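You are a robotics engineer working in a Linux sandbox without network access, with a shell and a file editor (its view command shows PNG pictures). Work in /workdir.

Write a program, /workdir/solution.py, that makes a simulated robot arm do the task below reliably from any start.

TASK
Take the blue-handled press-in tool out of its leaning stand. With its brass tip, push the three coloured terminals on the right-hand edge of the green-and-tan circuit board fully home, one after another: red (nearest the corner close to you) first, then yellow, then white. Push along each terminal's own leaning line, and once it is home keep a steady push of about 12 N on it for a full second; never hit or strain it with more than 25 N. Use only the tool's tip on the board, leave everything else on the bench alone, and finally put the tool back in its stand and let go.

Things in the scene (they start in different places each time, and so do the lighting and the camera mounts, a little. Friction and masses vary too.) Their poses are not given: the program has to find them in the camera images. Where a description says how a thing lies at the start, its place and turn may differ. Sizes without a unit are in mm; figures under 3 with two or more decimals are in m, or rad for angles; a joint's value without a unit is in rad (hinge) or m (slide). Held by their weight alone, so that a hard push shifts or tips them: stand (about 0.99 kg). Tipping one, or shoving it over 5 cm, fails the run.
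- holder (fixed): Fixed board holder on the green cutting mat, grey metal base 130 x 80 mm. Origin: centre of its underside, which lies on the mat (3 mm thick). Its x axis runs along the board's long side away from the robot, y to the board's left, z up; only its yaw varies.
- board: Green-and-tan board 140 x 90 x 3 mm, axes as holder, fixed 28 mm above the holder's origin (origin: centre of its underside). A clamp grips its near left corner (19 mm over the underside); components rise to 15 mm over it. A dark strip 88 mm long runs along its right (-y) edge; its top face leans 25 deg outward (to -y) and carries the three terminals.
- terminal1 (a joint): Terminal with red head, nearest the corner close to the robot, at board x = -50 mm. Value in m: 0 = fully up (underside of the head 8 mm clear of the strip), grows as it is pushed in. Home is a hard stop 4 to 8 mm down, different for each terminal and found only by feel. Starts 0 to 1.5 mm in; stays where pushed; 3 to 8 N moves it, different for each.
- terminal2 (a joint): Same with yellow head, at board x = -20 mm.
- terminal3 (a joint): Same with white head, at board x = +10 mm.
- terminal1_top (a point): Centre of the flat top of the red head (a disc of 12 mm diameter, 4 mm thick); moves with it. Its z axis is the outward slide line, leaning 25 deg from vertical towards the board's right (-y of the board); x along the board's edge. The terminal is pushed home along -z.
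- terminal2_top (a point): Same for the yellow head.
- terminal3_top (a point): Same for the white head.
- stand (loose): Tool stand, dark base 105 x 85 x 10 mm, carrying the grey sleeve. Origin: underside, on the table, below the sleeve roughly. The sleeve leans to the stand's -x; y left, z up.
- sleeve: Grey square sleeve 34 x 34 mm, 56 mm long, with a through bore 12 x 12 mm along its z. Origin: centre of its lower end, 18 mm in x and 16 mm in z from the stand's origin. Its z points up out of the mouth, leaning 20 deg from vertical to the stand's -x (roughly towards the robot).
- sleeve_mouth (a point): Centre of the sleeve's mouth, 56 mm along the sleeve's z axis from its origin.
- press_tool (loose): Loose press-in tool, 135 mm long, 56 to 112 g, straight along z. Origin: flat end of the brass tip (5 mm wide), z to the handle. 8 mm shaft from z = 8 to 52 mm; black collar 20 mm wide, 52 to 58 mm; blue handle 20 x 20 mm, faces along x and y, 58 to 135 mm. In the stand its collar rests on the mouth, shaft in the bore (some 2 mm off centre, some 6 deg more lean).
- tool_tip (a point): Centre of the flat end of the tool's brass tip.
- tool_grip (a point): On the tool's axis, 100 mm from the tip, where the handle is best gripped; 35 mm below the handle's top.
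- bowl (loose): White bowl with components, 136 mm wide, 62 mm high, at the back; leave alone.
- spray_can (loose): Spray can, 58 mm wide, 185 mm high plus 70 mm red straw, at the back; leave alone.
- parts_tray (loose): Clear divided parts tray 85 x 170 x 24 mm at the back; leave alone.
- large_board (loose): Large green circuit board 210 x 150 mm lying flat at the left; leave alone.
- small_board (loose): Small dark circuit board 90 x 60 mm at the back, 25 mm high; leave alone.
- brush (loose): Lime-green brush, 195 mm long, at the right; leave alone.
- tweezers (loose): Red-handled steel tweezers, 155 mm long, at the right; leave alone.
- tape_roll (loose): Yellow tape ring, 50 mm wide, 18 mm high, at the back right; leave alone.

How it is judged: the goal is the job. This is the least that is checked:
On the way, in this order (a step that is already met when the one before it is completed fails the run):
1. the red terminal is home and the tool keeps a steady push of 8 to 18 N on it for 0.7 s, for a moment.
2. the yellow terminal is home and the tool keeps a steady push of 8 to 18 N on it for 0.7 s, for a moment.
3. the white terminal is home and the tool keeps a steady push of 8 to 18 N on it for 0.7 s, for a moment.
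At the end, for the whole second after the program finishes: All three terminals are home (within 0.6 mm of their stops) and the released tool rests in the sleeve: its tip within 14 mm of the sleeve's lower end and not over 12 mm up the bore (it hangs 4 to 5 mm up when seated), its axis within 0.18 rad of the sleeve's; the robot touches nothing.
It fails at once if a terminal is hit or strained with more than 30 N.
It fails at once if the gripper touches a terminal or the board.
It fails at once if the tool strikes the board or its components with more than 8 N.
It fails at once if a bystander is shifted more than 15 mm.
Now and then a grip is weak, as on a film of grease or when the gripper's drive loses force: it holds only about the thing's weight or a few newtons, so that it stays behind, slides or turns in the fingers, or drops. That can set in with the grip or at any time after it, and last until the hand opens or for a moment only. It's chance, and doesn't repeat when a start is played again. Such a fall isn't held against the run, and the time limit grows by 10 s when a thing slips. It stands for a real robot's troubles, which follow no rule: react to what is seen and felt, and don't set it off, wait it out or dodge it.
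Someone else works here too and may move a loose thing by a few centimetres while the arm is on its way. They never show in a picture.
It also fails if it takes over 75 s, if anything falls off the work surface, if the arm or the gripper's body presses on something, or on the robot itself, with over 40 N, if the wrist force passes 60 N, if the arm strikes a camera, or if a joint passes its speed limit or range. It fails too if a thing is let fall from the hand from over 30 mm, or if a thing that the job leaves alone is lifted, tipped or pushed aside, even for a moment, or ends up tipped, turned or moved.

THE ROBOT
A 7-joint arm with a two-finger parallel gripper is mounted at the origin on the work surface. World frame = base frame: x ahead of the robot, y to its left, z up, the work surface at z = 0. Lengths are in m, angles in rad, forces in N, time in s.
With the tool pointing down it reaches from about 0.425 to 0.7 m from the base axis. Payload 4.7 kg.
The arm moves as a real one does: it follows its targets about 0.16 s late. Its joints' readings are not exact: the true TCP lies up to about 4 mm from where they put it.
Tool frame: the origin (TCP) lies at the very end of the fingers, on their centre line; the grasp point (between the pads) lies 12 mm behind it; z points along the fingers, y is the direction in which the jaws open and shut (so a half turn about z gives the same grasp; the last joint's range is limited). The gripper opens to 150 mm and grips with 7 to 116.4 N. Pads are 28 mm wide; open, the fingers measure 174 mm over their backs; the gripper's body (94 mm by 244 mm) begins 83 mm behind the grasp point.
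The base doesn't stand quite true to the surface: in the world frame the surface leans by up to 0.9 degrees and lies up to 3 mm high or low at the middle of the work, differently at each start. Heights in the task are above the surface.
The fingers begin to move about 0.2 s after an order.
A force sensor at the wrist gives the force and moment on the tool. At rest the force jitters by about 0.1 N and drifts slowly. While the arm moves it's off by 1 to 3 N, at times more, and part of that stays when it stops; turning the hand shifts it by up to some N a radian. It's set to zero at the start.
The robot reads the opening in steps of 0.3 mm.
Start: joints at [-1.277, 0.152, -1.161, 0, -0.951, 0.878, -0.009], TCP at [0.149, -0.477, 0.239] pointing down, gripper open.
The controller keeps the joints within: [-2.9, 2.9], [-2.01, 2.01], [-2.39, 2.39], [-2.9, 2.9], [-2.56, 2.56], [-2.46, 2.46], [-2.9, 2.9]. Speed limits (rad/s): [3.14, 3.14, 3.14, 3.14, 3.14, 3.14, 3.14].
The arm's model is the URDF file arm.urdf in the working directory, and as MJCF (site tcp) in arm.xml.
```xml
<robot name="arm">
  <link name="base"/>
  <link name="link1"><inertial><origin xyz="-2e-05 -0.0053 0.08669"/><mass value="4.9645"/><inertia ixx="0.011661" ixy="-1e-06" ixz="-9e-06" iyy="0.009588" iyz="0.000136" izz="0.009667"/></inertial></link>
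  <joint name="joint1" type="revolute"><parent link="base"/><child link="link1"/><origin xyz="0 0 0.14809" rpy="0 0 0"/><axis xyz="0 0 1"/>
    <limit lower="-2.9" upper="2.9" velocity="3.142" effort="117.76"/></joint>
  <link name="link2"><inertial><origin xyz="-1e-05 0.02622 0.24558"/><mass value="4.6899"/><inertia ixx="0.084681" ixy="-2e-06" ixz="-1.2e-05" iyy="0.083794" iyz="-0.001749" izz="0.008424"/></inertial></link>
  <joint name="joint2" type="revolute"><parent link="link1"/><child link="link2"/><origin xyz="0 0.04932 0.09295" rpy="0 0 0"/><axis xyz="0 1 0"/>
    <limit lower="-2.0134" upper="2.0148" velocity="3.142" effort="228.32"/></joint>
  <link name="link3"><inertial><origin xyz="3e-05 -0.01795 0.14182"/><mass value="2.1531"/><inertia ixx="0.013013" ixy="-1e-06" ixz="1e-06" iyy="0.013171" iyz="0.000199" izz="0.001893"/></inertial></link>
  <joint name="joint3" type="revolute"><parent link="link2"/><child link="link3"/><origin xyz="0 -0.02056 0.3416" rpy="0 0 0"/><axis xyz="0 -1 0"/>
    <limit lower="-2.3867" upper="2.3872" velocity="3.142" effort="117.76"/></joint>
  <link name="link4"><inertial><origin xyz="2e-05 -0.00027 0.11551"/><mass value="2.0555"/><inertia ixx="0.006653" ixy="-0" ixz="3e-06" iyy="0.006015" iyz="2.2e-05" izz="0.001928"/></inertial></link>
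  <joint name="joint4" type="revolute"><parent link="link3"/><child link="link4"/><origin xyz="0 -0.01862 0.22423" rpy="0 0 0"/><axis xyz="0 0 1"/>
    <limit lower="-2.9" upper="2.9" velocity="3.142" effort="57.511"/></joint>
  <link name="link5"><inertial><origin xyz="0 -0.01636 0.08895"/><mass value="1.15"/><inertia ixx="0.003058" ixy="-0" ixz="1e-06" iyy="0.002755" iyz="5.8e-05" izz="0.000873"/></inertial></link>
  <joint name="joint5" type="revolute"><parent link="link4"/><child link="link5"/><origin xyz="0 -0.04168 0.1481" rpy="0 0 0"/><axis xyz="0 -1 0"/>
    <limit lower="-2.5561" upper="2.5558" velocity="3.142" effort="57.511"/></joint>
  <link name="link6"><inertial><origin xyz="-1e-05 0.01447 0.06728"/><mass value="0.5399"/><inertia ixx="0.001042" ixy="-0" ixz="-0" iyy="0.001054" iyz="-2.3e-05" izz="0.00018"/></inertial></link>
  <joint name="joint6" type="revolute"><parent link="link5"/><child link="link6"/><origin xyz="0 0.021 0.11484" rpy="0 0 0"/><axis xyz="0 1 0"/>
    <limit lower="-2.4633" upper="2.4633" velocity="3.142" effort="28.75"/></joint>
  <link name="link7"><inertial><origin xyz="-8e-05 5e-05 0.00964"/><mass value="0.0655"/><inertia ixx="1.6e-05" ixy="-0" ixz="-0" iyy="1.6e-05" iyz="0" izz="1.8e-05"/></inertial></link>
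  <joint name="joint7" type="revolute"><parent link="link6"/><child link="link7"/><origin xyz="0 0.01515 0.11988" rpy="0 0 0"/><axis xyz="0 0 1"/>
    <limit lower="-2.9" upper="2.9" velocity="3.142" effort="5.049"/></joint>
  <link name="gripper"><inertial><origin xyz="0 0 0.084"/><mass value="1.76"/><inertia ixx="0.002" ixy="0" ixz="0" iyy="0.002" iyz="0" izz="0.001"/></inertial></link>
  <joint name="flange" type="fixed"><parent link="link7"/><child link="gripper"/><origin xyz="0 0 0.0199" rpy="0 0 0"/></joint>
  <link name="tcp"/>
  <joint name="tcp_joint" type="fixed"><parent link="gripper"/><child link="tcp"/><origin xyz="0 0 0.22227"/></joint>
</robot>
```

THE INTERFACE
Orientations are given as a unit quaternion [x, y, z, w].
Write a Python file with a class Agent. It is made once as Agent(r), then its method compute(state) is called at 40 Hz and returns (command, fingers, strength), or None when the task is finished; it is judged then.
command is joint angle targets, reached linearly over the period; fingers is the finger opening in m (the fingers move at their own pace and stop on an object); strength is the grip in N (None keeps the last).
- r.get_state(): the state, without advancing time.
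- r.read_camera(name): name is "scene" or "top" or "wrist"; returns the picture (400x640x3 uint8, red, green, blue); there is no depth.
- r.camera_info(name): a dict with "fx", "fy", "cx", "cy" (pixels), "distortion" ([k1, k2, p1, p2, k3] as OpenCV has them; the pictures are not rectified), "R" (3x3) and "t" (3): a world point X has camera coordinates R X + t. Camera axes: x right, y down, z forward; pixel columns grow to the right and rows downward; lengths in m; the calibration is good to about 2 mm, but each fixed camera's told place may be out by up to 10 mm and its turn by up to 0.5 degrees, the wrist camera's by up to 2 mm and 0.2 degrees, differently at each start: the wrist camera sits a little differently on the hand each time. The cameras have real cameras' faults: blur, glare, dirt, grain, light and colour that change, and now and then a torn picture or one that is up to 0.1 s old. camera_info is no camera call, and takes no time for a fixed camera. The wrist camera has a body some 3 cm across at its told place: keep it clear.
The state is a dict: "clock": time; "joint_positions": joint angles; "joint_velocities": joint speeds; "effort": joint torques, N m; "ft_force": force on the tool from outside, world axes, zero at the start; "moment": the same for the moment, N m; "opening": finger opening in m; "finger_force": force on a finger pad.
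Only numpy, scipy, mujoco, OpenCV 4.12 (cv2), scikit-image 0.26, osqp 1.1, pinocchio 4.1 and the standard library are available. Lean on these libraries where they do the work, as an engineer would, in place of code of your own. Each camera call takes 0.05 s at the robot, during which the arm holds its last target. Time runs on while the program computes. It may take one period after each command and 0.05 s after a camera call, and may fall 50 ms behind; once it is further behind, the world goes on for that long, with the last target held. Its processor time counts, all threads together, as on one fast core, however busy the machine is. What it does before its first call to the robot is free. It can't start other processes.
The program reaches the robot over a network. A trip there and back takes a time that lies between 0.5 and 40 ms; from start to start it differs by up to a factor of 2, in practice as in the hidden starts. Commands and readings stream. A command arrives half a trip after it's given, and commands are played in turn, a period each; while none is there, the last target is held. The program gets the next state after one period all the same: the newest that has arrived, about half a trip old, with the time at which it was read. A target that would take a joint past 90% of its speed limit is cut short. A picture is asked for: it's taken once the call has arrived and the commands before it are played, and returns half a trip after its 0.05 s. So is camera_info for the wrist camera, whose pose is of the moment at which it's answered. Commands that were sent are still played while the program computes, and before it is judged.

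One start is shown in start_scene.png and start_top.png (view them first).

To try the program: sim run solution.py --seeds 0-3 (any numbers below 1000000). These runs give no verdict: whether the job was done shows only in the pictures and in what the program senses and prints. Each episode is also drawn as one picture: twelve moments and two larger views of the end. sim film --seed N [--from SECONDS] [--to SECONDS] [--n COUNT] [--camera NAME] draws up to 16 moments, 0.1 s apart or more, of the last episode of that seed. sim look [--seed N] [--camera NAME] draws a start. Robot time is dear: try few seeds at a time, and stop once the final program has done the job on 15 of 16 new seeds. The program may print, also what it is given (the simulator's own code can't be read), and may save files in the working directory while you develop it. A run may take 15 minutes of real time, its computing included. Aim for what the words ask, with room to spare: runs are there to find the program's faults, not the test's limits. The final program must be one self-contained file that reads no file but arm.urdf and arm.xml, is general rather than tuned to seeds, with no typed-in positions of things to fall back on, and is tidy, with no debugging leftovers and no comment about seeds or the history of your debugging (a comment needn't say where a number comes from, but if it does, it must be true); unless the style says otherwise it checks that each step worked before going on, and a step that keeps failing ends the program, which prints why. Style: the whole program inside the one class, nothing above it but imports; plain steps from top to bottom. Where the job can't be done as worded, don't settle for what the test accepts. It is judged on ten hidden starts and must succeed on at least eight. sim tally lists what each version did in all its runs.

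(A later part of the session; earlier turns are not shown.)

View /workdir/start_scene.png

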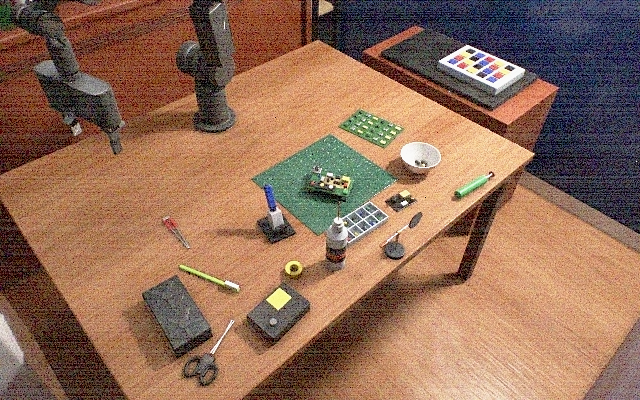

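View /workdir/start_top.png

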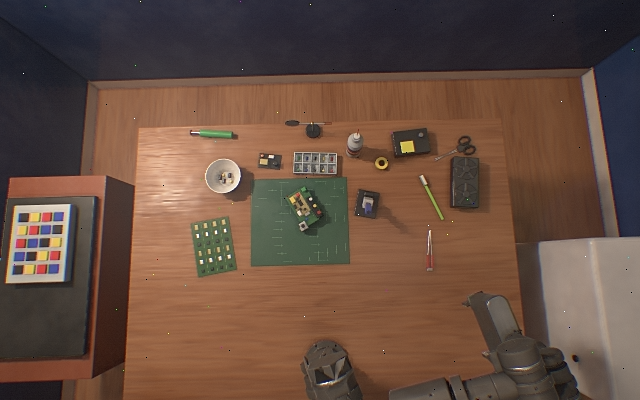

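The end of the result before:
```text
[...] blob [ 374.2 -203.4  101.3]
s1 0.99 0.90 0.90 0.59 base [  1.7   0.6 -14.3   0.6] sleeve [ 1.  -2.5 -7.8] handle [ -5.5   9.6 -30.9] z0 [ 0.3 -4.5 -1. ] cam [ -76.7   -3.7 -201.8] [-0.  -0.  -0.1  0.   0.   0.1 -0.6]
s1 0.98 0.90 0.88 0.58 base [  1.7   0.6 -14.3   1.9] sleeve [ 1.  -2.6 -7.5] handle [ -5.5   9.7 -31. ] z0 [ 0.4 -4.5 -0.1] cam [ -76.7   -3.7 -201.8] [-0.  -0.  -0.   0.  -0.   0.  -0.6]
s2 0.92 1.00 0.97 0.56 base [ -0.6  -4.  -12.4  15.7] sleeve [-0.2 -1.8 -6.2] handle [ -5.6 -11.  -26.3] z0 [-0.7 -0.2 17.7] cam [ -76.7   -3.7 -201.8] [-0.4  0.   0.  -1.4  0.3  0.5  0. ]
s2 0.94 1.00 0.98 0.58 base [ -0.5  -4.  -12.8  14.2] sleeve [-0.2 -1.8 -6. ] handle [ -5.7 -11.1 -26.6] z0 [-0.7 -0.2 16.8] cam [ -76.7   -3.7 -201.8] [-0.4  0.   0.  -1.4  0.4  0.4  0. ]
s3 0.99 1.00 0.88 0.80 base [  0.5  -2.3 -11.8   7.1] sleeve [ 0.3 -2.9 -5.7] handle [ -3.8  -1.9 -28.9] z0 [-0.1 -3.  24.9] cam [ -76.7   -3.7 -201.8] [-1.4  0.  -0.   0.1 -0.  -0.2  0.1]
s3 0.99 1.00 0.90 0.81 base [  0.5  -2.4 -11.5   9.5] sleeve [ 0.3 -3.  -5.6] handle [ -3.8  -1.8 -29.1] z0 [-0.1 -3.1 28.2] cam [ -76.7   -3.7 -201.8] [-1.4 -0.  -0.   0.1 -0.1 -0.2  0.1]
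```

```bash
cd /workdir; python - <<'E'
s=open('dev/vis.py').read()
a=s.index('def fit'); b=s.index('def draw')
s=s[:a]+'''def fit(views,parts,place,sigma,hiders=lambda T,i:[],reaches=(8,5,3,3)):
    k=len(sigma); sigma=np.r_[sigma,[.5]*len(parts)]; x=0*sigma
    for reach in reaches:
        T=place((x*sigma)[:k])
        E=[(v,*edges(v,T,p,f,hiders(T,i),reach)) for v in views for i,(p,f) in enumerate(parts)]
        def res(x):
            x=x*sigma; T=place(x[:k])
            return np.concatenate([((proj(v,app(T,X))-u)*n).sum(1)[ok]-x[k+j%len(parts)] for j,(v,X,n,u,ok) in enumerate(E)])
        for _ in range(2):
            w=1/np.hypot(1,res(x)/(reach/3))
            x=least_squares(lambda x:np.r_[w*res(x),x],x,method='lm',max_nfev=30).x
    r=res(x)
    return place((x*sigma)[:k]),(abs(r)<1).sum()/sum(len(e[1]) for e in E),x*sigma,E
'''+s[b:]
open('dev/vis.py','w').write(s)
s=open('dev/t1.py').read()
s=s.replace('base=box(.105,.085,0,.01)','base=box(.105,.085,0,.01,.001)+[.01,0,0]').replace('.058,.135,.0012','float(sys.argv[2]),.135,float(sys.argv[1])').replace("'base',xb","'hb %.2f'%x[-1],'base',xb")
open('dev/t1.py','w').write(s)
E
python dev/t1.py .0012 .059; python dev/t1.py .002 .06
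```

View /workdir/z.png

```text
blob [ 0.5169 -0.2001  0.0953]
0.74 0.82 0.87 hb 1.27 base [ 0.005  -0.0065 -0.0067  0.0015 -0.0001 -0.008   0.5057] sleeve [ 0.0001  0.0001  0.0011 -0.1004] tool in sleeve [0.0002 0.0016 0.0054] [ 0.0163 -0.078   0.0833]
0.89 0.98 0.99 hb 1.06 base [ 0.0045 -0.0067 -0.0069  0.0015  0.0014 -0.0137  0.338 ] sleeve [ 0.0004 -0.0004 -0.0005 -0.164 ] tool in sleeve [-0.0013 -0.001   0.0065] [-0.0046 -0.0628  0.0495]
0.87 0.98 0.93 hb 1.18 base [ 0.0062 -0.0066 -0.0058 -0.0018  0.0005 -0.013   0.2898] sleeve [-0.0005 -0.0006  0.002   0.1088] tool in sleeve [-0.0042  0.0025  0.0038] [ 0.0294 -0.0462 -0.0114]
0.73 0.86 0.90 hb 1.19 base [ 0.0051 -0.0066 -0.0065  0.0016  0.0015 -0.0095  0.3823] sleeve [ 0.0001 -0.0001  0.0005 -0.0674] tool in sleeve [-0.0013  0.0012  0.0057] [ 0.0158 -0.0651 -0.0179]
0.3176734447479248
blob [ 0.414  -0.2735  0.1154]
0.70 0.92 0.93 hb 1.26 base [-0.0002 -0.002   0.0005  0.0005  0.0044 -0.0139  0.9964] sleeve [ 0.0005  0.0001 -0.001   0.1067] tool in sleeve [0.0007 0.0026 0.0058] [ 0.0216 -0.0766  0.0506]
0.79 0.99 0.98 hb 0.98 base [-0.0006 -0.0021  0.0006  0.0025  0.0021 -0.0097  0.8904] sleeve [ 0.0008  0.0001 -0.0012  0.0216] tool in sleeve [-0.0022 -0.0016  0.0056] [-0.0163 -0.0483  0.0486]
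0.84 0.97 0.95 hb 1.29 base [ 0.0003 -0.0021  0.0014 -0.003   0.0021 -0.0174  0.8393] sleeve [ 0.0005 -0.0002 -0.0015  0.1697] tool in sleeve [-0.0024  0.0025  0.0057] [ 0.0264 -0.0496 -0.0207]
0.75 0.95 0.94 hb 1.27 base [-0.0002 -0.0021  0.0006  0.0003  0.0046 -0.012   0.8836] sleeve [ 0.0006  0.     -0.0013  0.0716] tool in sleeve [-0.0011  0.0013  0.0061] [ 0.0117 -0.0608 -0.0276]
0.3267199993133545
blob [ 0.3742 -0.2034  0.1013]
0.75 0.81 0.92 hb 1.31 base [ 0.001  -0.0019 -0.007  -0.0003  0.0019  0.0122  0.7751] sleeve [-0.0001 -0.0003 -0.001  -0.0505] tool in sleeve [-0.0003  0.0014  0.0067] [ 0.0182 -0.0845  0.0496]
0.91 0.93 1.00 hb 1.12 base [ 0.0002 -0.0022 -0.0077  0.0015  0.0007  0.01    0.4515] sleeve [ 0.0005 -0.0004 -0.0013 -0.2175] tool in sleeve [-0.0019 -0.0006  0.0068] [-0.0012 -0.0678  0.0504]
0.91 0.96 0.93 hb 1.09 base [ 0.0018 -0.0021 -0.0051 -0.0023  0.0005  0.0054  0.7251] sleeve [-0.0004 -0.0007 -0.0011  0.074 ] tool in sleeve [-0.0045  0.0029  0.005 ] [ 0.0339 -0.0513 -0.0001]
0.77 0.86 0.93 hb 1.33 base [ 0.0009 -0.002  -0.0067 -0.0002  0.0024  0.0121  0.6525] sleeve [-0.0001 -0.0004 -0.0012 -0.1304] tool in sleeve [-0.0017  0.0002  0.0064] [ 0.0066 -0.0726  0.0589]
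0.41342878341674805
blob [ 0.5169 -0.2001  0.0953]
0.71 0.80 0.87 hb 0.80 base [ 0.0048 -0.0066 -0.0067  0.0015 -0.0001 -0.0079  0.5127] sleeve [ 0.0001  0.0002  0.0011 -0.1083] tool in sleeve [0.0002 0.0014 0.0057] [ 0.0156 -0.0782  0.0762]
0.91 0.98 0.99 hb 0.72 base [ 0.0043 -0.0067 -0.0068  0.0012  0.0015 -0.014   0.3647] sleeve [ 0.0004 -0.0005 -0.0006 -0.1624] tool in sleeve [-0.0006 -0.001   0.0069] [-0.0044 -0.0693  0.0488]
0.90 0.97 0.92 hb 0.85 base [ 0.006  -0.0066 -0.0057 -0.002   0.0007 -0.0119  0.2928] sleeve [-0.0005 -0.0006  0.0019  0.1045] tool in sleeve [-0.0029  0.002   0.0042] [ 0.0234 -0.0571  0.0037]
0.78 0.86 0.89 hb 0.79 base [ 0.0048 -0.0066 -0.0064  0.0013  0.0013 -0.0092  0.3927] sleeve [ 0.0001 -0.0001  0.0005 -0.0663] tool in sleeve [-0.0009  0.001   0.0061] [ 0.0128 -0.0688  0.006 ]
0.6329474449157715
blob [ 0.414  -0.2735  0.1154]
0.66 0.90 0.93 hb 0.67 base [-0.0004 -0.002   0.0004  0.0003  0.0039 -0.0145  0.9891] sleeve [ 0.0006  0.0001 -0.0011  0.1133] tool in sleeve [0.0007 0.0022 0.006 ] [ 0.0191 -0.0758  0.0362]
0.86 0.99 0.98 hb 0.74 base [-0.0009 -0.0021  0.0005  0.0027  0.0022 -0.0105  0.864 ] sleeve [ 0.0008  0.0001 -0.0011  0.0251] tool in sleeve [-0.001  -0.0015  0.0062] [-0.0153 -0.0591  0.0352]
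0.89 0.97 0.94 hb 0.91 base [ 0.0001 -0.0021  0.0014 -0.003   0.0021 -0.0181  0.8455] sleeve [ 0.0005 -0.0002 -0.0016  0.1742] tool in sleeve [-0.0013  0.0019  0.006 ] [ 0.0206 -0.0594 -0.0058]
0.74 0.95 0.94 hb 0.79 base [-0.0004 -0.002   0.0006  0.0001  0.0045 -0.0125  0.8892] sleeve [ 0.0006 -0.     -0.0012  0.0704] tool in sleeve [-0.0005  0.0008  0.0065] [ 0.0071 -0.0648 -0.007 ]
0.4535996913909912
blob [ 0.3742 -0.2034  0.1013]
0.75 0.81 0.92 hb 0.84 base [ 0.0008 -0.0018 -0.007   0.0002  0.0017  0.0116  0.7851] sleeve [-0.0002 -0.0003 -0.0008 -0.062 ] tool in sleeve [-0.0001  0.0005  0.0071] [ 0.0113 -0.0849  0.0082]
0.92 0.93 1.00 hb 0.75 base [-0.     -0.0022 -0.0075  0.0015  0.0009  0.0103  0.4521] sleeve [ 0.0005 -0.0004 -0.0015 -0.2141] tool in sleeve [-0.001  -0.0003  0.0071] [ 0.0021 -0.0759  0.0336]
0.93 0.96 0.95 hb 0.81 base [ 0.0016 -0.0021 -0.0051 -0.0022  0.0004  0.0052  0.6732] sleeve [-0.0005 -0.0007 -0.0011  0.0591] tool in sleeve [-0.003   0.0026  0.0051] [ 0.0307 -0.0648  0.0005]
0.81 0.86 0.94 hb 0.91 base [ 0.0006 -0.002  -0.0068 -0.0001  0.002   0.0113  0.6408] sleeve [-0.     -0.0004 -0.0011 -0.1356] tool in sleeve [-0.001   0.0012  0.0068] [ 0.0172 -0.0777  0.0022]
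0.4200260639190674
```

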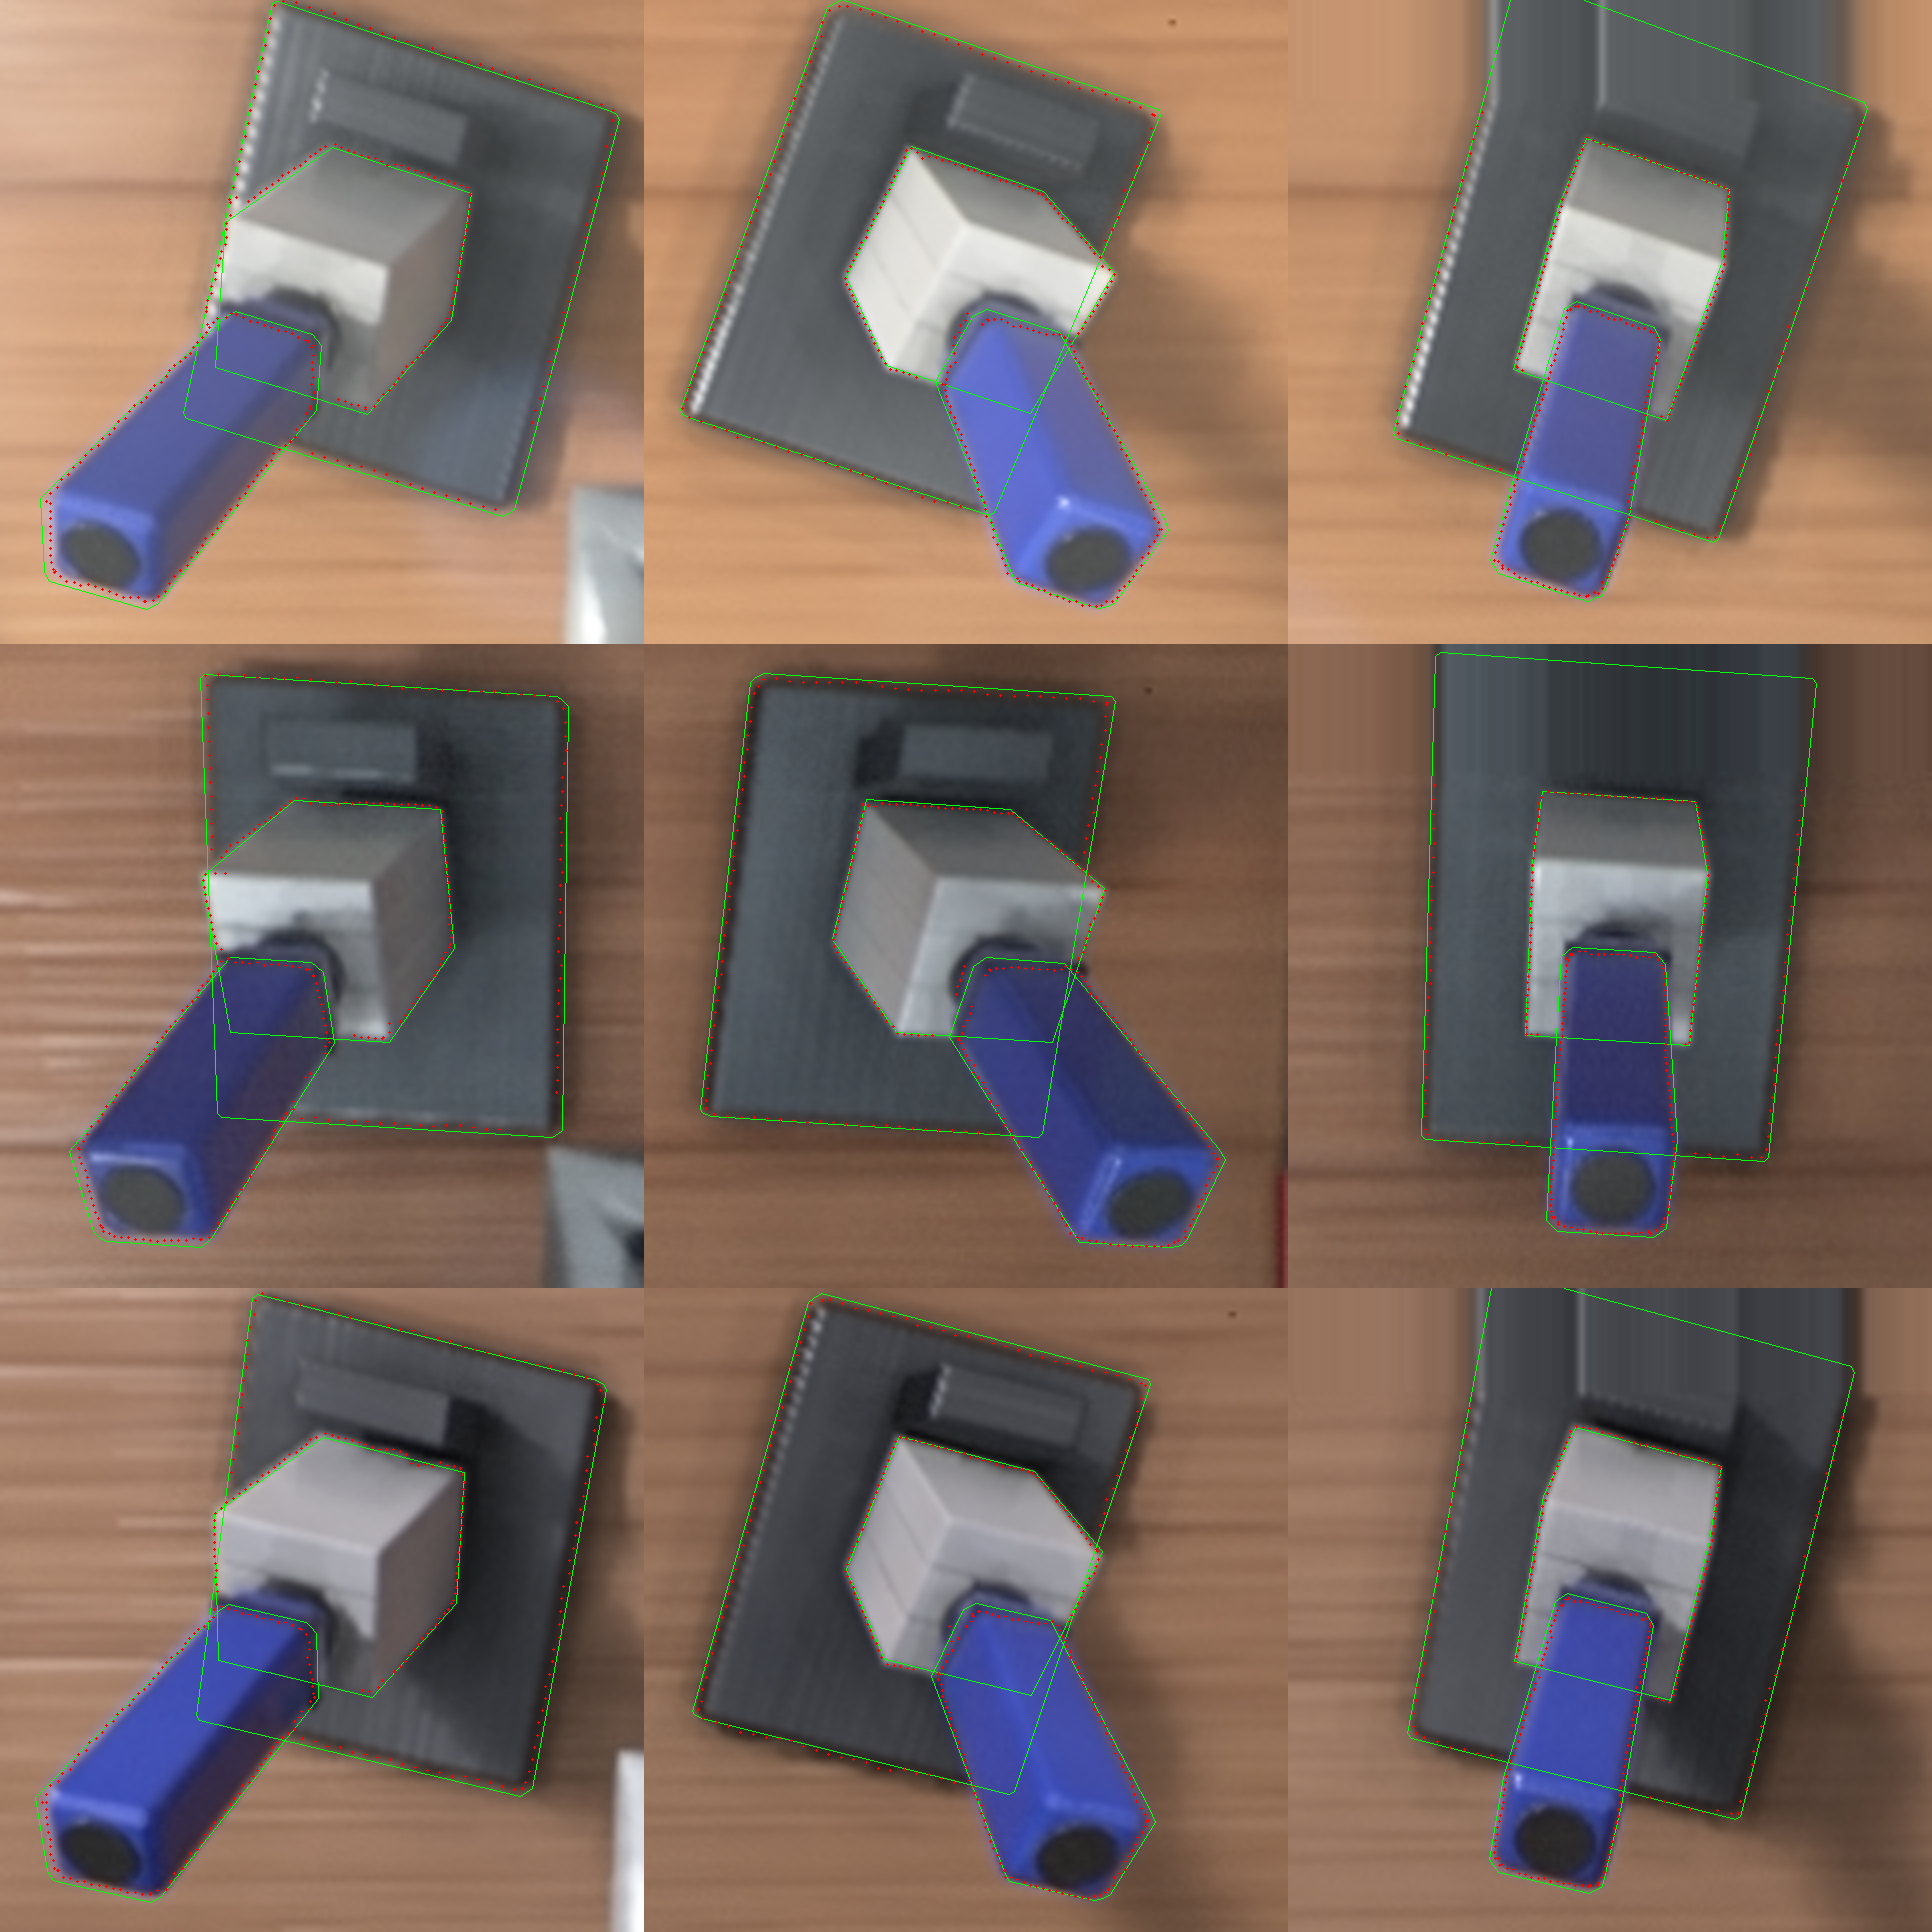

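```bash
cd /workdir; cat > dev/t3.py <<'E'
import pickle,glob,cv2,numpy as np
for f in sorted(glob.glob('dev/data_p1*')):
    log,pics=pickle.load(open(f,'rb'))
    for p in [p for p in pics if p['name']=='wrist'][::2]:
        im=p['im'].astype('f'); hp=cv2.GaussianBlur(im,(0,0),1.5)-cv2.GaussianBlur(im,(0,0),4)
        o=[]
        for c in (0,2):
            ss=np.arange(.99,1.0101,.0005); sc=[]
            for s in ss:
                w=cv2.warpAffine(hp[...,c],cv2.getRotationMatrix2D((320,200),0,s),(640,400),flags=cv2.INTER_LANCZOS4)
                a=w[10:-10,10:-10];b=hp[10:-10,10:-10,1]; sc.append((a*b).sum()/np.sqrt((a*a).sum()))
            o.append(round(ss[np.argmax(sc)],4))
        print(f,p['tag'],o)
E
python dev/t3.py
```

```text
dev/data_p1_00831800.pkl s1 [np.float64(0.999), np.float64(1.001)]
dev/data_p1_00831800.pkl s2 [np.float64(0.9995), np.float64(1.0005)]
dev/data_p1_00831800.pkl s3 [np.float64(1.0), np.float64(1.001)]
dev/data_p1_00831800.pkl b1 [np.float64(0.9995), np.float64(1.0005)]
dev/data_p1_00831800.pkl b2 [np.float64(1.0), np.float64(1.001)]
dev/data_p1_03236705.pkl s1 [np.float64(0.999), np.float64(1.001)]
dev/data_p1_03236705.pkl s2 [np.float64(1.0), np.float64(1.0005)]
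dev/data_p1_03236705.pkl s3 [np.float64(0.9995), np.float64(1.0005)]
dev/data_p1_03236705.pkl b1 [np.float64(1.0), np.float64(1.0005)]
dev/data_p1_03236705.pkl b2 [np.float64(1.0), np.float64(1.0005)]
dev/data_p1_03756419.pkl s1 [np.float64(0.9995), np.float64(1.001)]
dev/data_p1_03756419.pkl s2 [np.float64(1.0), np.float64(1.0005)]
dev/data_p1_03756419.pkl s3 [np.float64(1.0), np.float64(1.001)]
dev/data_p1_03756419.pkl b1 [np.float64(1.0), np.float64(1.001)]
dev/data_p1_03756419.pkl b2 [np.float64(1.0), np.float64(1.001)]
```

```bash
cd /workdir; cat > dev/core.py <<'E'
import itertools
from types import SimpleNamespace

import cv2
import mujoco
import numpy as np
from scipy.optimize import least_squares
from scipy.spatial.transform import Rotation


class Agent:
    PERIOD = 0.025
    def __init__(self, r):
        cv2.setNumThreads(1)
        self.model = mujoco.MjModel.from_xml_path("arm.xml")
        self.data = mujoco.MjData(self.model)
        self.sleeve = self.pose((0.018, 0, 0.016), (0, -np.radians(20), 0))
        self.seated = self.sleeve @ self.pose((0.002, 0, 0.005), (0, -0.09, 0))
        self.slant = self.pose((0, 0, -0.012), (0, np.radians(135), 0)) @ self.up(-0.1)
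        self.base_part = (self.box(0.105, 0.085, 0, 0.01, 0.001) + (0.01, 0, 0), "neutral")
        self.sleeve_part = (self.place(self.sleeve, self.box(0.034, 0.034, 0, 0.056)), "pale")
        self.handle_part = (self.box(0.02, 0.02, 0.06, 0.135, 0.002), "blue")
        self.r = r
        self.state = r.get_state()
        self.q = np.array(self.state["joint_positions"])
        self.opening = 0.06
        self.grip = 80
        self.steps = self.job()

    def compute(self, state):
        self.state = state
        try:
            next(self.steps)
        except StopIteration:
            return None
        return self.q.copy(), self.opening, self.grip

    @staticmethod
    def pose(position=(0, 0, 0), turn=(0, 0, 0)):
        matrix = np.eye(4)
        matrix[:3, :3] = cv2.Rodrigues(np.array(turn, float))[0]
        matrix[:3, 3] = position
        return matrix

    def up(self, distance):
        return self.pose((0, 0, distance))

    @staticmethod
    def place(pose, points):
        return points @ pose[:3, :3].T + pose[:3, 3]

    @staticmethod
    def box(length, width, bottom, top, bevel=0.0):
        signs = np.array(list(itertools.product((-1, 1), repeat=3)))
        half = np.array([length, width, top - bottom]) / 2
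        corners = np.vstack([signs * (half - bevel * (1 - axis)) for axis in np.eye(3)])
        return corners + (0, 0, (bottom + top) / 2)

    @staticmethod
    def cylinder(diameter, bottom, top):
        angles = np.linspace(0, 2 * np.pi, 24, endpoint=False)
        return np.array([(diameter / 2 * np.cos(a), diameter / 2 * np.sin(a), z) for a in angles for z in (bottom, top)])

    def hand_at(self, q):
        self.data.qpos[:] = q
        mujoco.mj_kinematics(self.model, self.data)
        hand = self.pose(self.data.site("tcp").xpos)
        hand[:3, :3] = self.data.site("tcp").xmat.reshape(3, 3)
        return hand

    def hand(self):
        return self.hand_at(self.state["joint_positions"])

    @staticmethod
    def gap(start, goal):
        return goal[:3, 3] - start[:3, 3], Rotation.from_matrix(goal[:3, :3] @ start[:3, :3].T).as_rotvec()

    def joints_for(self, hand, q, rounds=4):
        posture = np.array([0, 0.3, -1.4, 0, -0.6, 1.1, 0])
        weight = np.array([0.01, 0.01, 1, 0.1, 1, 1, 0.01])
        jacobian = np.zeros((6, 7))
        for _ in range(rounds):
            error = np.concatenate(self.gap(self.hand_at(q), hand))
            mujoco.mj_comPos(self.model, self.data)
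            mujoco.mj_jacSite(self.model, self.data, jacobian[:3], jacobian[3:], self.data.site("tcp").id)
            system = np.block([[np.diag(2 * weight), jacobian.T], [jacobian, -1e-6 * np.eye(6)]])
            step = np.linalg.solve(system, np.r_[weight * (posture - q), error])[:7]
            q = q + step / max(1, np.abs(step).max() / 0.3)
        return q

    def ramp(self, seconds):
        u = np.linspace(0, 1, int(seconds / self.PERIOD) + 2)[1:]
        return u ** 3 * (10 - 15 * u + 6 * u ** 2)

    def swing(self, goal):
        start, end = self.q, self.joints_for(goal, self.q, 40)
        for share in self.ramp(0.7 + 0.7 * np.abs(end - start).max()):
            self.q = start + share * (end - start)
            yield

    def move(self, goal, seconds=0):
        start = self.hand_at(self.q)
        shift, turn = self.gap(start, goal)
        seconds = max(seconds, 2.5 * np.linalg.norm(shift) ** 0.5, 1.25 * np.linalg.norm(turn) ** 0.5)
        for share in self.ramp(seconds):
            hand = self.pose(turn=share * turn) @ start
            hand[:3, 3] = start[:3, 3] + share * shift
            self.q = self.joints_for(hand, self.q)
            yield

    def wait(self, seconds):
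        for _ in range(round(seconds / self.PERIOD)):
            yield

    def look(self, camera="wrist"):
        a, b, c = (self.r.read_camera(camera) for _ in range(3))
        info = self.r.camera_info(camera)
        self.state = self.r.get_state()
        self.raw = (a, b, c)
        return self.view_of(np.clip(a, np.minimum(b, c), np.maximum(b, c)), info, camera)

    def view_of(self, picture, info, camera):
        lens = np.array([[info["fx"], 0, info["cx"]], [0, info["fy"], info["cy"]], [0, 0, 1]])
        rgb = cv2.undistort(picture, lens, np.array(info["distortion"])).astype(np.float32)
        rgb = cv2.GaussianBlur(rgb, (0, 0), 0.7)
        clear = np.zeros(rgb.shape[:2], np.uint8)
        clear[5:-5, 8:-8] = 1
        if camera == "wrist":
            clear[150:, 228:376] = clear[215:] = 0
        rotation, shift = np.array(info["R"]), np.array(info["t"])
        return SimpleNamespace(rgb=rgb, clear=clear, matrix=lens @ np.c_[rotation, shift], eye=-rotation.T @ shift, hand=self.hand())

    @staticmethod
    def project(view, points):
        image = points @ view.matrix[:, :3].T + view.matrix[:, 3]
        return image[..., :2] / image[..., 2:]

    @staticmethod
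    def sample(image, pixels):
        return cv2.remap(image, pixels.astype(np.float32), None, cv2.INTER_LINEAR)

    @staticmethod
    def shade(rgb, name):
        r, g, b = np.moveaxis(rgb, -1, 0)
        return {"blue": b - (r + g) / 2, "neutral": np.minimum(r, b) - np.maximum(r, g), "pale": b, "warm": r}[name]

    def plan_view(self, view, centre, half, step):
        x, y = np.meshgrid(np.arange(-half[0], half[0], step), np.arange(-half[1], half[1], step))
        points = np.dstack([x, y, 0 * x]) + centre
        pixels = self.project(view, points)
        return self.sample(view.rgb, pixels), self.sample(view.clear, pixels), points.reshape(-1, 3)

    def spot_handle(self, view, height):
        rgb, clear, points = self.plan_view(view, (0.5, -0.05, height), (0.22, 0.4), 0.002)
        r, g, b = cv2.split(cv2.GaussianBlur(rgb, (0, 0), 4))
        score = clear * (b - np.maximum(r, g)) / (r + g + b + 60)
        return points[score.argmax()], score.max()

    def spot_board(self, view):
        rgb, _, points = self.plan_view(view, (0.54, 0.05, 0.035), (0.24, 0.35), 0.002)
        r, g, b = cv2.split(cv2.GaussianBlur(rgb, (0, 0), 1.5))
        outlines = cv2.findContours(np.uint8(g > 1.15 * r), cv2.RETR_EXTERNAL, cv2.CHAIN_APPROX_SIMPLE)[0]
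        mat = cv2.fillConvexPoly(np.zeros_like(r), cv2.convexHull(max(outlines, key=cv2.contourArea)), 1)
        tan = cv2.GaussianBlur(cv2.erode(mat, np.ones((7, 7))) * np.maximum(r - b, 0), (0, 0), 12)
        return points[tan.argmax()]

    def spot_stand(self, view, near):
        rgb, clear, points = self.plan_view(view, (*near[:2], 0.008), (0.16, 0.16), 0.002)
        neutral = np.clip(1 + 5 * self.shade(rgb, "neutral") / (rgb.mean(2) + 20), -1, 1) * clear
        x, y = np.meshgrid(*[np.arange(-45, 46) * 0.002] * 2)
        found = []
        for yaw in np.arctan2(near[1], near[0]) + np.arange(-0.8, 1.0, 0.05):
            outside = np.maximum(abs(x * np.cos(yaw) + y * np.sin(yaw)) - 0.0525, abs(y * np.cos(yaw) - x * np.sin(yaw)) - 0.0425)
            kernel = -np.sign(outside) * (abs(outside) < 0.012)
            score = cv2.filter2D(neutral, -1, kernel / np.abs(kernel).sum(), borderType=cv2.BORDER_CONSTANT)
            found.append((score.max(), score.argmax(), yaw))
        score, index, yaw = max(found)
        return self.pose(points[index], (0, 0, yaw)) @ self.pose((-0.01, 0, -0.008))

    def spot_row(self, view, near):
        rgb, clear, points = self.plan_view(view, (*near[:2], 0.05), (0.11, 0.11), 0.001)
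        r, g, b = cv2.split(cv2.GaussianBlur(rgb, (0, 0), 2))
        disc = cv2.getStructuringElement(cv2.MORPH_ELLIPSE, (19, 19))
        spots = [clear * cv2.morphologyEx(np.maximum(colour, 0), cv2.MORPH_TOPHAT, disc)
                 for colour in (r - np.maximum(g, b), np.minimum(r, g) - b, np.minimum(r, b))]
        found = []
        for yaw in np.arange(-1.2, 1.4, 0.04):
            def along(image, mm):
                return cv2.warpAffine(image, np.array([[1, 0, -mm * np.cos(yaw)], [0, 1, -mm * np.sin(yaw)]]), r.shape)
            gaps = np.maximum(along(r, -15), along(r, 15))
            score = np.prod([np.clip(along(r, mm) - gaps, 0, along(spot, mm)) for spot, mm in zip(spots, (-30, 0, 30))], 0)
            found.append((score.max() ** (1 / 3), score.argmax(), yaw))
        score, index, yaw = max(found)
        return self.pose(points[index], (0, 0, yaw + np.pi / 2)) @ self.pose(turn=(0, -np.radians(25), 0)) @ self.up(0.002), score

    def edges(self, view, pose, part, hiders, reach):
        points, colour = part
        corners = self.project(view, self.place(pose, points))
        ring = cv2.convexHull(corners.astype(np.float32), returnPoints=False).ravel()
        ring = np.r_[ring, ring[0]]
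        sides = np.diff(corners[ring], axis=0)
        lengths = np.linalg.norm(sides, axis=1)
        ends = np.r_[0, np.cumsum(lengths)]
        stops = np.arange(0.5, ends[-1], max(1.5, ends[-1] / 120))
        side = np.searchsorted(ends, stops) - 1
        rim = np.column_stack([np.interp(stops, ends, axis) for axis in points[ring].T])
        normals = sides[side, ::-1] * (1, -1) / lengths[side, None]
        pixels = self.project(view, self.place(pose, rim))
        clear = view.clear.copy()
        for hider in hiders:
            outline = cv2.convexHull(np.round(self.project(view, hider)).astype(np.int32))
            cv2.polylines(cv2.fillConvexPoly(clear, outline, 0), [outline], True, 0, 5)
        shown = self.sample(clear, pixels[None])[0] > 0
        offsets = np.arange(-reach - 1, reach + 1.1, 0.5)
        profile = self.shade(self.sample(view.rgb, pixels[:, None] + offsets[:, None] * normals[:, None]), colour)
        drop, offsets = profile[:, :-2] - profile[:, 2:], offsets[1:-1]
        best = 1 + (drop * np.exp(-0.5 * (offsets / reach) ** 2))[:, 1:-1].argmax(1)
        before, peak, after = (drop[np.arange(len(best)), best + k] for k in (-1, 0, 1))
        offset = offsets[best] + np.clip(0.25 * (after - before) / np.maximum(2 * peak - before - after, 1e-3), -0.5, 0.5)
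        return SimpleNamespace(view=view, rim=rim[shown], normals=normals[shown], strong=peak[shown] > 3,
                               pixels=(pixels + offset[:, None] * normals)[shown])

    def fit(self, views, parts, guess, spread, hiders=lambda view: [], reaches=(8, 5, 3, 3)):
        spread = np.r_[spread, [0.5] * len(parts)]
        def posed(x):
            return guess @ self.pose(*(x * spread)[:6].reshape(2, 3))
        def misses(x):
            pose, inset = posed(x), (x * spread)[6:]
            return np.concatenate([((self.project(e.view, self.place(pose, e.rim)) - e.pixels) * e.normals).sum(1) - inset[k] for k, e in edges])
        x = np.zeros_like(spread)
        for reach in reaches:
            pose = posed(x)
            edges = [(k, self.edges(view, pose, part, hiders(view) + [self.place(pose, p[0]) for p in parts[:k]], reach))
                     for view in views for k, part in enumerate(parts)]
            strong = np.concatenate([e.strong for _, e in edges])
            for _ in range(2):
                weight = strong / np.hypot(1, misses(x) * 3 / reach)
                x = least_squares(lambda x: np.r_[weight * misses(x), x], x, method="lm", max_nfev=25).x
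        self.last_edges = edges
        return posed(x), np.sum(strong & (np.abs(misses(x)) < 1.2)) / max(len(strong), 20)
E
cat > dev/hook.py <<'E'

import pickle, os, traceback
np.set_printoptions(precision=4, suppress=True, linewidth=200)
_A = Agent
class Agent(_A):
    def __init__(self, r):
        self.LOG=[]; self.PICS=[]; self.tag=''
        self.ID='%05d'%int(abs(r.camera_info('top')['t'][1])*1e7%1e5)
        super().__init__(r)
    def view_of(self, picture, info, camera):
        self.PICS.append(dict(im=picture,info=info,name=camera,st=dict(self.state),tag=self.tag,held=getattr(self,'held',None),raw=getattr(self,'raw',None)))
        return super().view_of(picture, info, camera)
    def compute(self, state):
        try: out=super().compute(state)
        except Exception: traceback.print_exc(); print(traceback.format_exc()); out=None
        self.LOG.append((dict(state),self.q.copy(),self.tag))
        if out is None:
            pickle.dump((self.LOG,self.PICS),open(f'dev/run_{self.ID}.pkl','wb')); print('saved',self.ID)
        return out
E
cat > dev/job2.py <<'E'
    def job(self):
        inv=np.linalg.inv
        top=self.look("top")
        h,sc=self.spot_handle(top,0.11); board=self.spot_board(top); print(h,sc,board)
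        az=np.arctan2(h[1],h[0])
        over=self.pose((*h[:2],0.2),(0,0,az/2))@self.pose((-0.05,0,0),(0,np.pi+0.15,0))
        yield from self.swing(over@self.pose((0,-.09,0))); yield from self.wait(.4); v1=self.look()
        yield from self.move(over@self.pose((0,.09,0))); yield from self.wait(.4); v2=self.look()
        S=self.spot_stand(v2,h)
        H=self.box(.024,.024,.052,.137)
        S,q=self.fit([v1,v2],[self.sleeve_part,self.base_part],S,[.01]*3+[.003,.003,.1],lambda v:[self.place(S@self.seated,H)])
        T,qt=self.fit([v1,v2],[self.handle_part],S@self.seated,[.002]*3+[.05,.05,.1])
        print('stand',S[:3,3],q,'tool',qt,self.gap(self.seated,inv(S)@T))
        T=S@self.seated
        G=T@inv(self.slant)
        yield from self.move(T@self.up(.06)@inv(self.slant)); yield from self.wait(.4); v=self.look()
        S2,q=self.fit([v],[self.sleeve_part,self.base_part],S,[.01,.01,.001,0,0,.01],lambda v:[self.place(S@self.seated,H)]); print('pre',q,self.gap(S,S2))
        self.tag='down'
        yield from self.move(G,.8); yield from self.wait(.4); v=self.look()
        S2,q=self.fit([v],[self.sleeve_part,self.base_part],S,[.01,.01,.001,0,0,.01],lambda v:[self.place(S@self.seated,H)]); print('at',q,self.gap(S,S2))
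        self.tag='close'; self.opening=0; yield from self.wait(1.); v=self.look()
        self.held=self.slant
        self.tag='out'
        out=S@self.sleeve@self.up(.075)@inv(self.held)
        yield from self.move(S@self.sleeve@self.up(.01)@inv(self.held),.6)
        yield from self.move(out,1.2); yield from self.wait(.4); v=self.look()
        self.tag='carry'
        row=self.pose((*board[:2],.05),(0,0,np.arctan2(board[1],board[0])+np.pi/2))@self.pose((-.04,.02,0),(0,-np.radians(25),0))
        yield from self.move(self.up(.03)@out)
        yield from self.move(self.up(.07)@row@self.pose((-.01,-.07,0))@inv(self.held)); yield from self.wait(.4); v1=self.look()
        row,sc=self.spot_row(v1,board); print('row',row[:3,3],sc)
        heads=[(self.cylinder(.012,-.004,0)+(0,y,0),'warm') for y in (.03,0,-.03)]
        row,q=self.fit([v1],heads,row,[.005]*3+[.02,0,.05],reaches=(5,3,3)); print(row[:3,3],q)
        yield from self.move(self.up(.03)@row@self.pose((0,.09,0))@inv(self.held)); yield from self.wait(.4); v2=self.look()
        row,q=self.fit([v1,v2],heads,row,[.005]*3+[.02,0,.05],reaches=(5,3,3)); print(row[:3,3],q)
        for k,y in enumerate((.03,0,-.03)):
            t=row@self.pose((0,y,0)); self.tag='hover'
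            yield from self.move(t@self.up(.012)@inv(self.held)); yield from self.wait(.5); v=self.look()
            f0=0
            for i in range(6):
                f0=f0+self.state['ft_force']/6; yield
            self.tag=f'press{k}'; d=.012; n=0; print('axis',t[:3,2],t[:3,3])
            while n<60 and d>-.016:
                f=(self.state['ft_force']-f0)@t[:3,2]
                d-=self.PERIOD*np.clip((12-f)*(.0004,.0006,.0008)[k],-.004,.005)
                n+=f>10.5
                self.q=self.joints_for(t@self.up(d)@inv(self.held),self.q); yield
            v=self.look()
            self.tag='back'
            yield from self.move(t@self.up(.012)@inv(self.held))
        yield from self.move(self.up(.07)@self.hand_at(self.q))
        yield from self.move(self.up(.03)@out); yield from self.wait(.4); v=self.look()
        yield from self.move(out); yield from self.wait(.6); v=self.look()
        f0=self.state['ft_force']; d=.075; self.tag='in'
        while d>0 and np.linalg.norm(self.state['ft_force']-f0)<6:
            d-=self.PERIOD*.012
            self.q=self.joints_for(S@self.sleeve@self.up(d)@inv(self.held),self.q); yield
        print('depth',d)
        self.tag='release'; self.opening=.06; yield from self.wait(.7)
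        yield from self.move(out); yield from self.wait(.4); v=self.look()
E
cat dev/core.py dev/job2.py dev/hook.py > dev/p2.py; sim run dev/p2.py --seeds 2-3
```

```text
seed 2: ran (56.3 s, 0.46 s of it while the program computed)
  peaks (forces smoothed over 0.04 s; joint_speed as a share of its limit): {'wrist_N': 14.39, 'joint_speed': 0.48}
  printed:
    [ 0.518 -0.206  0.11 ] 0.104917794 [0.536 0.11  0.035]
    stand [ 0.5417 -0.2147 -0.0068] 0.9717868338557993 tool 0.85 (array([-0.0033, -0.0001,  0.0008]), array([-0.0008,  0.0212,  0.0118]))
    pre 0.9821428571428571 (array([-0.0013, -0.0011, -0.0007]), array([-0.   ,  0.   , -0.011]))
    at 0.8194444444444444 (array([ 0.0003, -0.0003, -0.0005]), array([-0.   ,  0.   , -0.002]))
    row [0.4963 0.0512 0.0518] 99.61632
    [0.4956 0.0496 0.0496] 1.0
    [0.4956 0.0492 0.0496] 0.9714285714285714
    axis [ 0.1336 -0.4009  0.9063] [0.4672 0.0396 0.0496]
    axis [ 0.1336 -0.4009  0.9063] [0.4956 0.0492 0.0496]
    axis [ 0.1336 -0.4009  0.9063] [0.524  0.0588 0.0497]
    depth 0.0008999999999999598
    saved 91113
seed 3: ran (54.02 s, 0.28 s of it while the program computed)
  peaks (forces smoothed over 0.04 s; joint_speed as a share of its limit): {'wrist_N': 16.11, 'joint_speed': 0.47}
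  printed:
    [ 0.372 -0.216  0.11 ] 0.17799044 [0.57  0.12  0.035]
    stand [ 0.3967 -0.2115 -0.0079] 0.9106628242074928 tool 0.8416666666666667 (array([0.0013, 0.0006, 0.0009]), array([ 0.0028, -0.0261,  0.0187]))
    pre 0.9302325581395349 (array([-0.0004, -0.0009, -0.0007]), array([-0.   , -0.   ,  0.001]))
    at 0.8620689655172413 (array([-0.0007, -0.0005, -0.0005]), array([-0.    , -0.    ,  0.0003]))
    row [0.5454 0.0673 0.0518] 120.65139
    [0.5443 0.066  0.0487] 1.0
    [0.5438 0.0652 0.0463] 0.9521531100478469
    axis [ 0.1995 -0.3724  0.9064] [0.5175 0.0507 0.0462]
    axis [ 0.1995 -0.3724  0.9064] [0.5438 0.0652 0.0463]
    axis [ 0.1995 -0.3724  0.9064] [0.5701 0.0796 0.0465]
    depth 0.0008999999999999598
    saved 08813
seed 2 drawn, picture: /workdir/pics/film_7_2.png
seed 3 drawn, picture: /workdir/pics/film_7_3.png
2 run
```

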